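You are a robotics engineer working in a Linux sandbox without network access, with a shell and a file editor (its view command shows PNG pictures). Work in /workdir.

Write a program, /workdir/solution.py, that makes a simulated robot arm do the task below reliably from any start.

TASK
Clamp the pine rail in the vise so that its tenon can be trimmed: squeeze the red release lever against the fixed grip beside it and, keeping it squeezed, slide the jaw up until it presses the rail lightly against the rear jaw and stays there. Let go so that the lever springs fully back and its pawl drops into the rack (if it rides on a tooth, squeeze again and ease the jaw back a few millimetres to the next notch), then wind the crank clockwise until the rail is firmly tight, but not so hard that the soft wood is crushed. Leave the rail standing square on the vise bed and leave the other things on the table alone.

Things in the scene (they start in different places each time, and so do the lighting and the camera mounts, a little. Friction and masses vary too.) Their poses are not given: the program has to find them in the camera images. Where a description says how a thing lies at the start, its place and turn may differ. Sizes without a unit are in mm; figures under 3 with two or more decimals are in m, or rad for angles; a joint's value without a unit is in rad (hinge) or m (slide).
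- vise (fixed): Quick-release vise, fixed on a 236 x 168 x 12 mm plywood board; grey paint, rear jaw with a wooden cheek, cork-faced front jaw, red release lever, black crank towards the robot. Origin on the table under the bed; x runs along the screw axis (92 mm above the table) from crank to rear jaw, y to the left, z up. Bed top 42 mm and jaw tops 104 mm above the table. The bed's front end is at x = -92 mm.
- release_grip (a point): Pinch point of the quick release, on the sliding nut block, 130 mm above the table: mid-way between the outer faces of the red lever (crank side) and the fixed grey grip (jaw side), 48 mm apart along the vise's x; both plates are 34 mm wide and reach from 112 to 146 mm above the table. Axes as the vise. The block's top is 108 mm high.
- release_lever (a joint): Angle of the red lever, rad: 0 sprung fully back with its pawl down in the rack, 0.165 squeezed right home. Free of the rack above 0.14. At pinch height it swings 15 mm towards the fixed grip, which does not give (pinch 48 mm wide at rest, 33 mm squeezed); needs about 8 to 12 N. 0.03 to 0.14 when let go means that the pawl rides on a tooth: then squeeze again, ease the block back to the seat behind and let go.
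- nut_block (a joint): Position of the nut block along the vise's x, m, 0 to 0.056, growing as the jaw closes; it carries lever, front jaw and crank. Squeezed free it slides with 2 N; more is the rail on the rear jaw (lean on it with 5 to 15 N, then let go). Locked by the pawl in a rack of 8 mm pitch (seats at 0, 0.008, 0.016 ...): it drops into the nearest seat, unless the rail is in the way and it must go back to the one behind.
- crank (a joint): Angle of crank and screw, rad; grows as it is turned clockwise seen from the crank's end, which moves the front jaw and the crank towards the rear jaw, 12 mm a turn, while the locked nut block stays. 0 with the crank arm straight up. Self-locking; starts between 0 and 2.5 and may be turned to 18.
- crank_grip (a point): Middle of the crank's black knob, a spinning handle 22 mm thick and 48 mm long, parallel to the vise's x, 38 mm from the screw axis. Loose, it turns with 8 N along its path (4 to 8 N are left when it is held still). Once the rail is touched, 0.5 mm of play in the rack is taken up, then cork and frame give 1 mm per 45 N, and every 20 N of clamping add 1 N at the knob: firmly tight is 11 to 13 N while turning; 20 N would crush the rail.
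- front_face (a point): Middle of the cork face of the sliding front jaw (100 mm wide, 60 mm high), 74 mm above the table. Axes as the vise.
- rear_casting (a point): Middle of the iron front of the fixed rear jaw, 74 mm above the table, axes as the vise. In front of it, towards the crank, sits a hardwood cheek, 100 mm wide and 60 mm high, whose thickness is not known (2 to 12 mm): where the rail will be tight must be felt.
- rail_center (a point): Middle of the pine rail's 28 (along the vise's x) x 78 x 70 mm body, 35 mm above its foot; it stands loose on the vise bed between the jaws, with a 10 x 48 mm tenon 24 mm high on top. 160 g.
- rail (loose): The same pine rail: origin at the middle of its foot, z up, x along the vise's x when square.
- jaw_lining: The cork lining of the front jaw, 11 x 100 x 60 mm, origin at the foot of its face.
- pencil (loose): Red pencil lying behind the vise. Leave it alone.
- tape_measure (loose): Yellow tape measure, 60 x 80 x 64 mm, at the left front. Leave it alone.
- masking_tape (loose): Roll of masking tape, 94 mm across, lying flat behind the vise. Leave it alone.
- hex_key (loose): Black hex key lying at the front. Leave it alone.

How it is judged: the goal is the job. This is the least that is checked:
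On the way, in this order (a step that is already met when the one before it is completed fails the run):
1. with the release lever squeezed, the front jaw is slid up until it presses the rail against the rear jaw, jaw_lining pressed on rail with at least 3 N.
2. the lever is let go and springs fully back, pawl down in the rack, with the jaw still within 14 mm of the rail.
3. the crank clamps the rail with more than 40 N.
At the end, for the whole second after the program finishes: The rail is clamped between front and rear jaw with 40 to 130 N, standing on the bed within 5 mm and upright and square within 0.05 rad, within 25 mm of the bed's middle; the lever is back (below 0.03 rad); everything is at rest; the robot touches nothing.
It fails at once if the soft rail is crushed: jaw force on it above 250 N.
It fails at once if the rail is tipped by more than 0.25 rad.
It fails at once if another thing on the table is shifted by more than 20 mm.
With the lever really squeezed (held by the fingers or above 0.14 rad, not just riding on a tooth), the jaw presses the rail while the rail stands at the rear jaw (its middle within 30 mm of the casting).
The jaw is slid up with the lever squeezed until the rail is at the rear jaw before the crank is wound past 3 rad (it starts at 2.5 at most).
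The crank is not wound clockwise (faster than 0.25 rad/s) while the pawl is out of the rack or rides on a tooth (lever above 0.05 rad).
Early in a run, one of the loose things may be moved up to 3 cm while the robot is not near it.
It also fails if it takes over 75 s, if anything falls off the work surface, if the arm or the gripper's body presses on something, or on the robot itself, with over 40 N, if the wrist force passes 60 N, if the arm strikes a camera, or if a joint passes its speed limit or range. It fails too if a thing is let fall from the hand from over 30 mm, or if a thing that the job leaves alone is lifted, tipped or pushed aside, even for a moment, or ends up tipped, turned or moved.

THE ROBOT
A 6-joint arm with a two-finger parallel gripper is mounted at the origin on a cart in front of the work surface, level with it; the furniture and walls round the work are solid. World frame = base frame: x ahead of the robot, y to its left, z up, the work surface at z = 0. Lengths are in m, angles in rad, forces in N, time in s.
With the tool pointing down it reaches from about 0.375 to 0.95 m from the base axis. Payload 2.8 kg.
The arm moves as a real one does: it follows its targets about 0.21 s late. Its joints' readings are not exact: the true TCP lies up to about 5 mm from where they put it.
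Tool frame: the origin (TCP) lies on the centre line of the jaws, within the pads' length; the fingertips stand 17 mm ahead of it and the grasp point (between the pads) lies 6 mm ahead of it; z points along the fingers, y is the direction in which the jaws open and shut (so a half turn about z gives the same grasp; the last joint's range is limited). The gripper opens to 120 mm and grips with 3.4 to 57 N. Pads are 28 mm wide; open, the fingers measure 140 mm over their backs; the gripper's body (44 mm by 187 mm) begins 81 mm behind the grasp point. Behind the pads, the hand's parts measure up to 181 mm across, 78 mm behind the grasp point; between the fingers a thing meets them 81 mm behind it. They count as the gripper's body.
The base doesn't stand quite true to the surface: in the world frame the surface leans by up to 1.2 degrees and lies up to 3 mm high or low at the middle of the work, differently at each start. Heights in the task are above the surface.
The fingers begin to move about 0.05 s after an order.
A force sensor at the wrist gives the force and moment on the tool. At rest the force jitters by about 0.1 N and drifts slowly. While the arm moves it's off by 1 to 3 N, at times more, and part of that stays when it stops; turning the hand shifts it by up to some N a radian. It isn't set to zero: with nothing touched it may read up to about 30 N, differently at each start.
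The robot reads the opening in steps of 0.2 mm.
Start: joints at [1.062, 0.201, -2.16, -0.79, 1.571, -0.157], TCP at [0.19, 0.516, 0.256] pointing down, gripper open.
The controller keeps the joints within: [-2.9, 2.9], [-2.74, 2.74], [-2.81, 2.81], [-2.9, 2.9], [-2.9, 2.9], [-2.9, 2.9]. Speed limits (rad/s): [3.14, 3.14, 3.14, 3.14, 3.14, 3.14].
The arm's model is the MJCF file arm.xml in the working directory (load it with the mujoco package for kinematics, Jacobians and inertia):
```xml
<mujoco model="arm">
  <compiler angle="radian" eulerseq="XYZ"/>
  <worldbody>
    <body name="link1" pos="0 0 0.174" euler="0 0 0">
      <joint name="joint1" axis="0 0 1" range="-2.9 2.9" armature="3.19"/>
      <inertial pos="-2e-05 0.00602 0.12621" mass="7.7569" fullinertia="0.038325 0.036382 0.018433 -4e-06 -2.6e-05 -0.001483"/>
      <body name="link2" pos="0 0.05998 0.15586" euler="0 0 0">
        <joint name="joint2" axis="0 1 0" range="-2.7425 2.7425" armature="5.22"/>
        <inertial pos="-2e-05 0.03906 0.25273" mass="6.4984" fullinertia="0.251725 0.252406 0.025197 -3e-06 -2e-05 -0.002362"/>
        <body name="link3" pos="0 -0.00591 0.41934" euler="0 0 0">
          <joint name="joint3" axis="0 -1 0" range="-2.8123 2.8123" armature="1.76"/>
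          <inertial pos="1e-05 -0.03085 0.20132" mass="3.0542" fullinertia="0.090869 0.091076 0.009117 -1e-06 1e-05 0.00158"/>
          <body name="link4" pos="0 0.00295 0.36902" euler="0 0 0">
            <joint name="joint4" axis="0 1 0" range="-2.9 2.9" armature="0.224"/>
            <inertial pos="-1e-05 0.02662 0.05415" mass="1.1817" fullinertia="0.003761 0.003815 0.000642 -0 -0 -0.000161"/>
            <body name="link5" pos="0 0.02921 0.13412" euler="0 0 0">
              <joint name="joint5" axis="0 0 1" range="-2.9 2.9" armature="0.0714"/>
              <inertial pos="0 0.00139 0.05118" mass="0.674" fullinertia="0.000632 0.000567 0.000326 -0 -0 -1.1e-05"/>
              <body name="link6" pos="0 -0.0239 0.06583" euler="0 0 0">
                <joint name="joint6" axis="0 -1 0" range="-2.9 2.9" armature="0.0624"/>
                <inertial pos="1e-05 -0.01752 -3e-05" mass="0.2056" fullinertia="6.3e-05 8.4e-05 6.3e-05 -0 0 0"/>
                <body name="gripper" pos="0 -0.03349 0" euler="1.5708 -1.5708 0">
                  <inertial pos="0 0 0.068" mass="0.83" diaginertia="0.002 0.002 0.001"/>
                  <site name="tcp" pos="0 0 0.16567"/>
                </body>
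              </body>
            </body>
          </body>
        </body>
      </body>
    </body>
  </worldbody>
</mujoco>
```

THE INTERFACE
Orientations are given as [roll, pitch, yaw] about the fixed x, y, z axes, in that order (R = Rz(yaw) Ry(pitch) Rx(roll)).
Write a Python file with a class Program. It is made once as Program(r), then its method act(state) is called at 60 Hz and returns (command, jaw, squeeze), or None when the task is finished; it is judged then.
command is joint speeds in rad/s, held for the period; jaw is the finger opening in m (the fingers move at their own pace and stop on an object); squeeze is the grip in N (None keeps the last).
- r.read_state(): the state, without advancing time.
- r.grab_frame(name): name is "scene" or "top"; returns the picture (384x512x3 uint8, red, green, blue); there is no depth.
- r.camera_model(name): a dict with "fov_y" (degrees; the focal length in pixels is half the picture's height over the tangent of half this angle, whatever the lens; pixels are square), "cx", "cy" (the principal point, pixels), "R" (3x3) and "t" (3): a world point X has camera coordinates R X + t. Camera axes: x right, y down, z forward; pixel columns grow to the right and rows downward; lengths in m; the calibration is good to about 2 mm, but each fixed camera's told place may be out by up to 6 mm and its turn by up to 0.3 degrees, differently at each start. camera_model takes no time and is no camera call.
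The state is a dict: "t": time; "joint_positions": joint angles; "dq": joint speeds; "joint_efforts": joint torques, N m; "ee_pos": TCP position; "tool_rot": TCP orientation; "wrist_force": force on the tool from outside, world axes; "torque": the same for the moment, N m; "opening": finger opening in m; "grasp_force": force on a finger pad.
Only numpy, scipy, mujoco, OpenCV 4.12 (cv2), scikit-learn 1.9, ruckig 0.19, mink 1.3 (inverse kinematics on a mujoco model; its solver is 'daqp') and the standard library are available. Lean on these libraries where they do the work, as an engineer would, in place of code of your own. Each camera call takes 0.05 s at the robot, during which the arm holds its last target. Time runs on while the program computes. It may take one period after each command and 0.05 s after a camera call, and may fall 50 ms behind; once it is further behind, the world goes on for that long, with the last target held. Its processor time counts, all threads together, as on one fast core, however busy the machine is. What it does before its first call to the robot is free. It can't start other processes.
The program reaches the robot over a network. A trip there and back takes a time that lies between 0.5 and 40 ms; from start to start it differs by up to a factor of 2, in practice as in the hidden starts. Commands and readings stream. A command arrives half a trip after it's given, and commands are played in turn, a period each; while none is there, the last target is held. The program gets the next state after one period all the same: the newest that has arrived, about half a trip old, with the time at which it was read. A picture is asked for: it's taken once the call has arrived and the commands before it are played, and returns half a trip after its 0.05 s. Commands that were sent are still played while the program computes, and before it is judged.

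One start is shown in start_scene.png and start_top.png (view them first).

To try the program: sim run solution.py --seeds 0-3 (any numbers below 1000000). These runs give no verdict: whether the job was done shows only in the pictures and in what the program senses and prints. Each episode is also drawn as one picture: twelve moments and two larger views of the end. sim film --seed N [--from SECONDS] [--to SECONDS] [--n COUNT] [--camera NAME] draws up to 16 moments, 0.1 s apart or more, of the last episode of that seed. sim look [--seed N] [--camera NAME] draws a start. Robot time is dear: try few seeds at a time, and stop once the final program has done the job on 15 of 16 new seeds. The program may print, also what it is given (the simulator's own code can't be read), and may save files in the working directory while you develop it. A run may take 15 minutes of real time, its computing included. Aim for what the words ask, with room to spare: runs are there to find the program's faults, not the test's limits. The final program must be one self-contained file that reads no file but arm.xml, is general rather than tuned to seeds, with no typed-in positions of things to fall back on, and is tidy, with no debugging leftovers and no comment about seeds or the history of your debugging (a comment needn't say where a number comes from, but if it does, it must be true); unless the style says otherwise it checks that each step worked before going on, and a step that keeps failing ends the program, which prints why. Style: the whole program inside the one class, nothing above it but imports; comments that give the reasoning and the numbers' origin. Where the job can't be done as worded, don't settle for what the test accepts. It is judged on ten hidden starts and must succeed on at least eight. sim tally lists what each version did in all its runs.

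View /workdir/start_scene.png

View /workdir/start_top.png

```bash
cd /workdir; ls -la; cat arm.xml | head -5; sim --help; sim run --help; sim look --help; sim film --help; nproc; python -V
```

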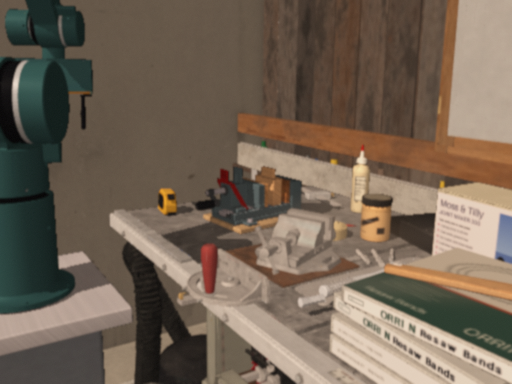

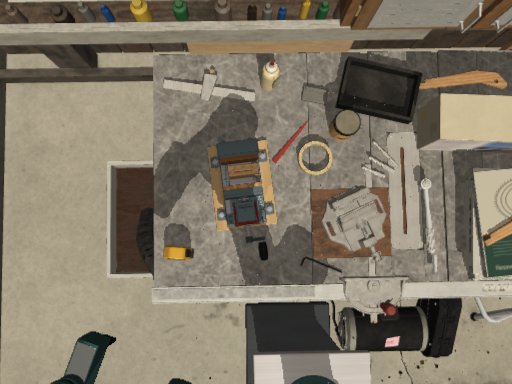

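```text
total 528
drwxr-xr-x  3 agent agent   4096 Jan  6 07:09 .
drwxr-xr-x 23 root  root    4096 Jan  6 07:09 ..
-rw-r--r--  1 agent agent   2091 Jan  1  1970 arm.xml
drwxr-xr-x  2 agent agent   4096 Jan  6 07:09 pics
-rw-r--r--  1 agent agent 247773 Jan  1  1970 start_scene.png
-rw-r--r--  1 agent agent 272235 Jan  1  1970 start_top.png
<mujoco model="arm">
  <compiler angle="radian" eulerseq="XYZ"/>
  <worldbody>
    <body name="link1" pos="0 0 0.174" euler="0 0 0">
      <joint name="joint1" axis="0 0 1" range="-2.9 2.9" armature="3.19"/>
usage: sim [-h] {run,look,film,tally} ...

positional arguments:
  {run,look,film,tally}

options:
  -h, --help            show this help message and exit
usage: sim run [-h] [--seeds SEEDS] [--film] program

positional arguments:
  program

options:
  -h, --help     show this help message and exit
  --seeds SEEDS
  --film
usage: sim look [-h] [--seed SEED] [--camera CAMERA]

options:
  -h, --help       show this help message and exit
  --seed SEED
  --camera CAMERA
usage: sim film [-h] [--seed SEED] [--from START] [--to STOP] [--n N]
                [--camera CAMERA]

options:
  -h, --help       show this help message and exit
  --seed SEED
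  --from START
  --to STOP
  --n N
  --camera CAMERA
4
Python 3.13.15
```

```bash
cd /workdir; for s in 1 2 3; do sim look --seed $s; done; ls -la . pics; sim tally
python -c "
import cv2
a=cv2.imread('start_top.png')[120:280,170:310];b=cv2.imread('start_scene.png')[140:260,180:320]
cv2.imwrite('/tmp/a.png',cv2.resize(a,None,fx=7,fy=7,interpolation=cv2.INTER_CUBIC));cv2.imwrite('/tmp/b.png',cv2.resize(b,None,fx=8,fy=8,interpolation=cv2.INTER_CUBIC))"
```

View /tmp/a.png

View /tmp/b.png

```text
picture: /workdir/pics/look_1.png
picture: /workdir/pics/look_2.png
picture: /workdir/pics/look_3.png
.:
total 528
drwxr-xr-x  3 agent agent   4096 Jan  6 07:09 .
drwxr-xr-x 23 root  root    4096 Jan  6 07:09 ..
-rw-r--r--  1 agent agent   2091 Jan  1  1970 arm.xml
drwxr-xr-x  2 agent agent   4096 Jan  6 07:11 pics
-rw-r--r--  1 agent agent 247773 Jan  1  1970 start_scene.png
-rw-r--r--  1 agent agent 272235 Jan  1  1970 start_top.png

pics:
total 764
drwxr-xr-x 2 agent agent   4096 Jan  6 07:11 .
drwxr-xr-x 3 agent agent   4096 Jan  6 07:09 ..
-rw-r--r-- 1 agent agent 252446 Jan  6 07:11 look_1.png
-rw-r--r-- 1 agent agent 256417 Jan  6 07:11 look_2.png
-rw-r--r-- 1 agent agent 258430 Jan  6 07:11 look_3.png
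no runs yet
```

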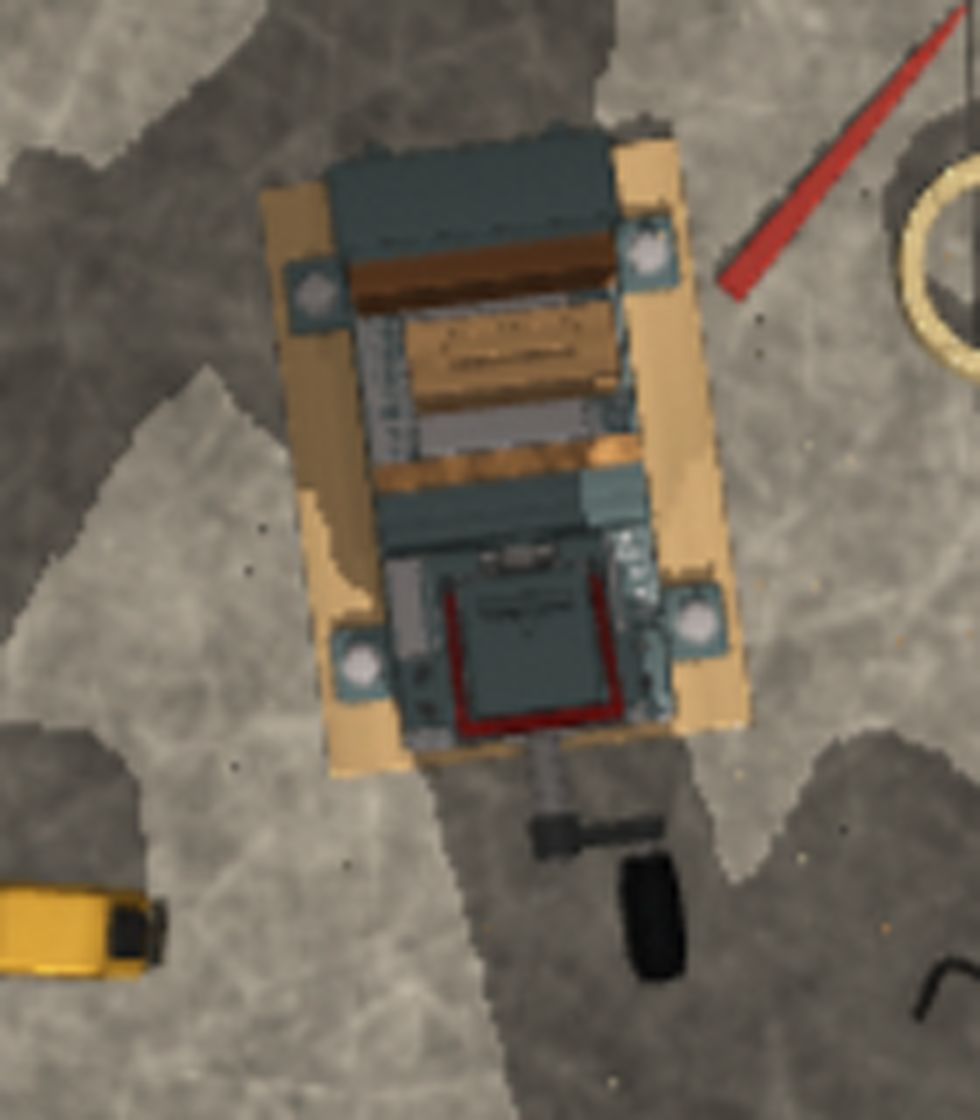

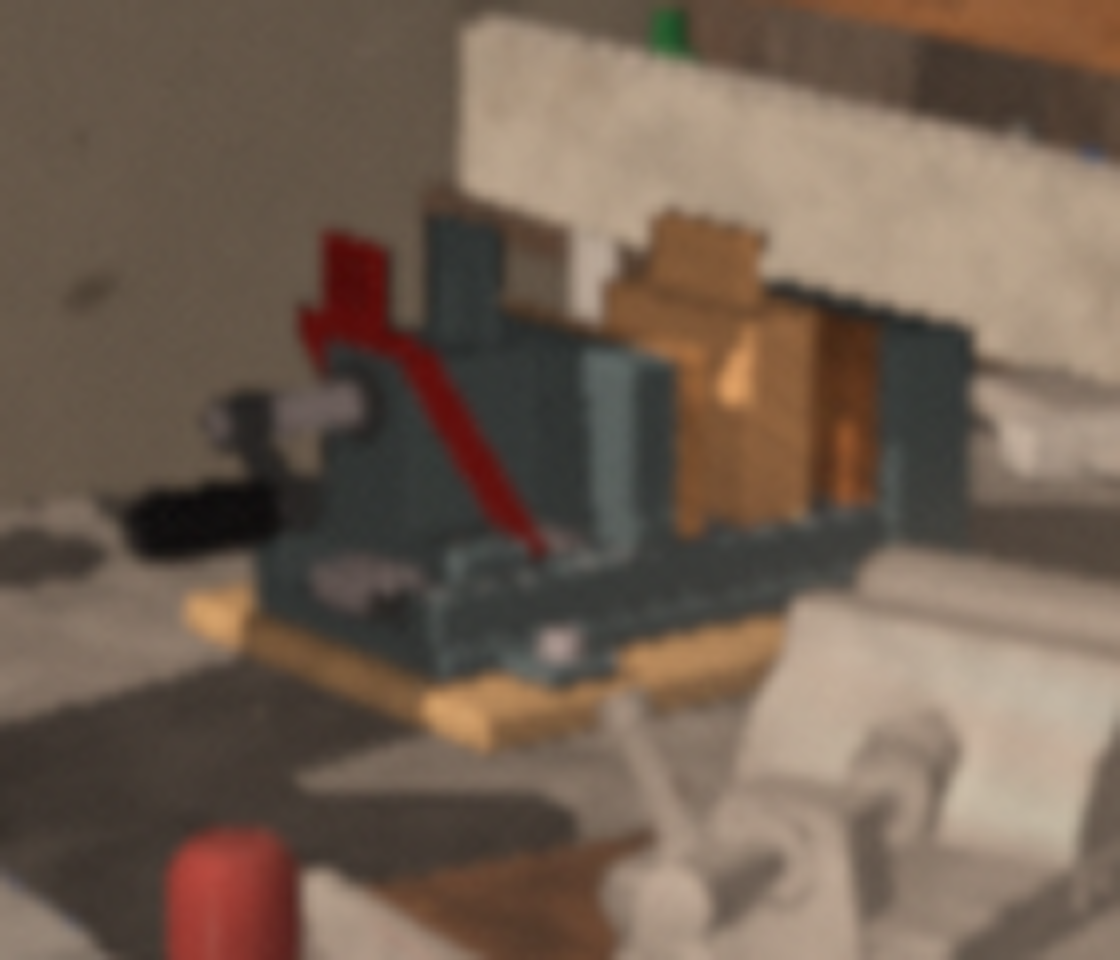

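View /workdir/pics/look_1.png

View /workdir/pics/look_2.png

```bash
cd /workdir; time sim look --seed 3 --camera top; ls pics; python -c "
import cv2;print(cv2.imread('pics/look_1.png').shape)"
```

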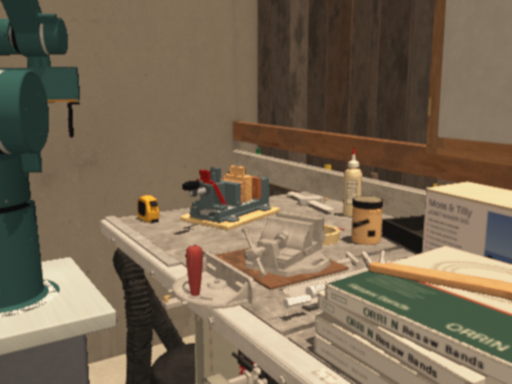

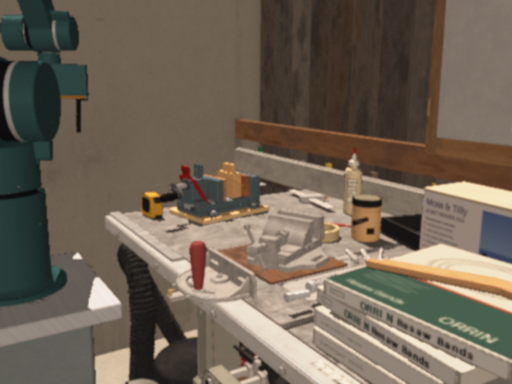

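```text
picture: /workdir/pics/look_4.png
look_1.png
look_2.png
look_3.png
look_4.png
(384, 512, 3)

real	0m1.082s
user	0m0.015s
sys	0m0.011s
```

```bash
cd /workdir; mkdir -p data; cat > grab.py <<'E'
import numpy as np, pickle, os, time
class Program:
    def __init__(s, r):
        d={}
        for n in ('top','scene'):
            d[n]=[r.grab_frame(n) for _ in range(2)]; d[n+'_cam']=r.camera_model(n)
        d['state']=r.read_state()
        k=len(os.listdir('data'))
        pickle.dump(d,open('data/g_%d.pkl'%time.time_ns(),'wb'))
        print(os.getcwd(), d['top_cam'], d['scene_cam'], d['state'])
    def act(s, st): return None
E
time sim run grab.py --seeds 0-1; ls data pics
```

```text
seed 0: ran (1.52 s)
  peaks (forces smoothed over 0.04 s; joint_speed as a share of its limit): {'wrist_N': 1.15, 'joint_speed': 0.01}
  printed:
    /workdir {'fov_y': 41.50722816750085, 'cx': 248.6916797410311, 'cy': 187.75507207377197, 'R': array([[ 0.00265989, -0.99995354, -0.00926488],
           [-0.99450208, -0.00167528, -0.10470338],
           [ 0.104683  ,  0.00949244, -0.99446034]]), 't': array([0.18095995, 0.62901475, 1.3517331 ])} {'fov_y': 40.334938511627946, 'cx': 254.56671708476412, 'cy': 187.22449574482266, 'R': array([[ 0.84990048, -0.52557773, -0.0379107 ],
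           [-0.12783439, -0.13585288, -0.98244713],
           [ 0.51120205,  0.83982858, -0.18264833]]), 't': array([-0.42520087,  0.201361  ,  0.9421552 ])} {'t': 0.2167, 'joint_positions': array([ 1.06161627,  0.20562083, -2.1668224 , -0.78573347,  1.57083831,
           -0.15739824]), 'dq': array([ 0.00114981, -0.01031072,  0.01540213, -0.01317415, -0.00078837,
            0.00061349]), 'joint_efforts': array([ -0.1325004 , -23.3345573 ,  14.92698766,  -3.82527766,
            -0.03694079,  -0.08633466]), 'ee_pos': array([0.18727477, 0.51236315, 0.24901104]), 'tool_rot': array([-3.13905657,  0.01571012,  1.21903409]), 'wrist_force': array([  6.70827096,  14.02402269, -22.21021137]), 'torque': array([ 0.3666656 , -0.42017328, -0.14715191]), 'grasp_force': 0.0, 'opening': 0.120065}
seed 1: ran (1.52 s)
  peaks (forces smoothed over 0.04 s; joint_speed as a share of its limit): {'wrist_N': 1.15, 'joint_speed': 0.01}
  printed:
    /workdir {'fov_y': 41.50722816750085, 'cx': 248.6916797410311, 'cy': 187.75507207377197, 'R': array([[-0.01916146, -0.99979526,  0.00650261],
           [-0.99776644,  0.0187055 , -0.06412679],
           [ 0.06399202, -0.00771685, -0.99792057]]), 't': array([0.17625577, 0.59189291, 1.37229309])} {'fov_y': 40.334938511627946, 'cx': 254.56671708476412, 'cy': 187.22449574482266, 'R': array([[ 0.84895127, -0.52821306, -0.01651394],
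           [-0.12263088, -0.16650601, -0.97838511],
           [ 0.51404612,  0.8326264 , -0.20613072]]), 't': array([-0.44186866,  0.2011697 ,  0.9183767 ])} {'t': 0.2167, 'joint_positions': array([ 1.06172211,  0.20552683, -2.16693668, -0.78571547,  1.57087964,
           -0.15739652]), 'dq': array([ 0.00086892, -0.00931057,  0.01724633, -0.00994504, -0.00056492,
           -0.0005679 ]), 'joint_efforts': array([-4.05783686e-01, -2.27838832e+01,  1.51596170e+01, -3.76773986e+00,
            5.38584804e-02,  7.83097444e-03]), 'ee_pos': array([0.18718685, 0.51234151, 0.24900637]), 'tool_rot': array([-3.13900978,  0.01574145,  1.21913829]), 'wrist_force': array([  2.28598979, -12.49529576,  -5.32699443]), 'torque': array([-0.13477312,  0.03604358, -0.14209327]), 'grasp_force': 0.0, 'opening': 0.120065}
2 run
data:
g_1799219501497547515.pkl
g_1799219502501516091.pkl

pics:
look_1.png
look_2.png
look_3.png
look_4.png

real	0m5.813s
user	0m0.028s
sys	0m0.000s
```

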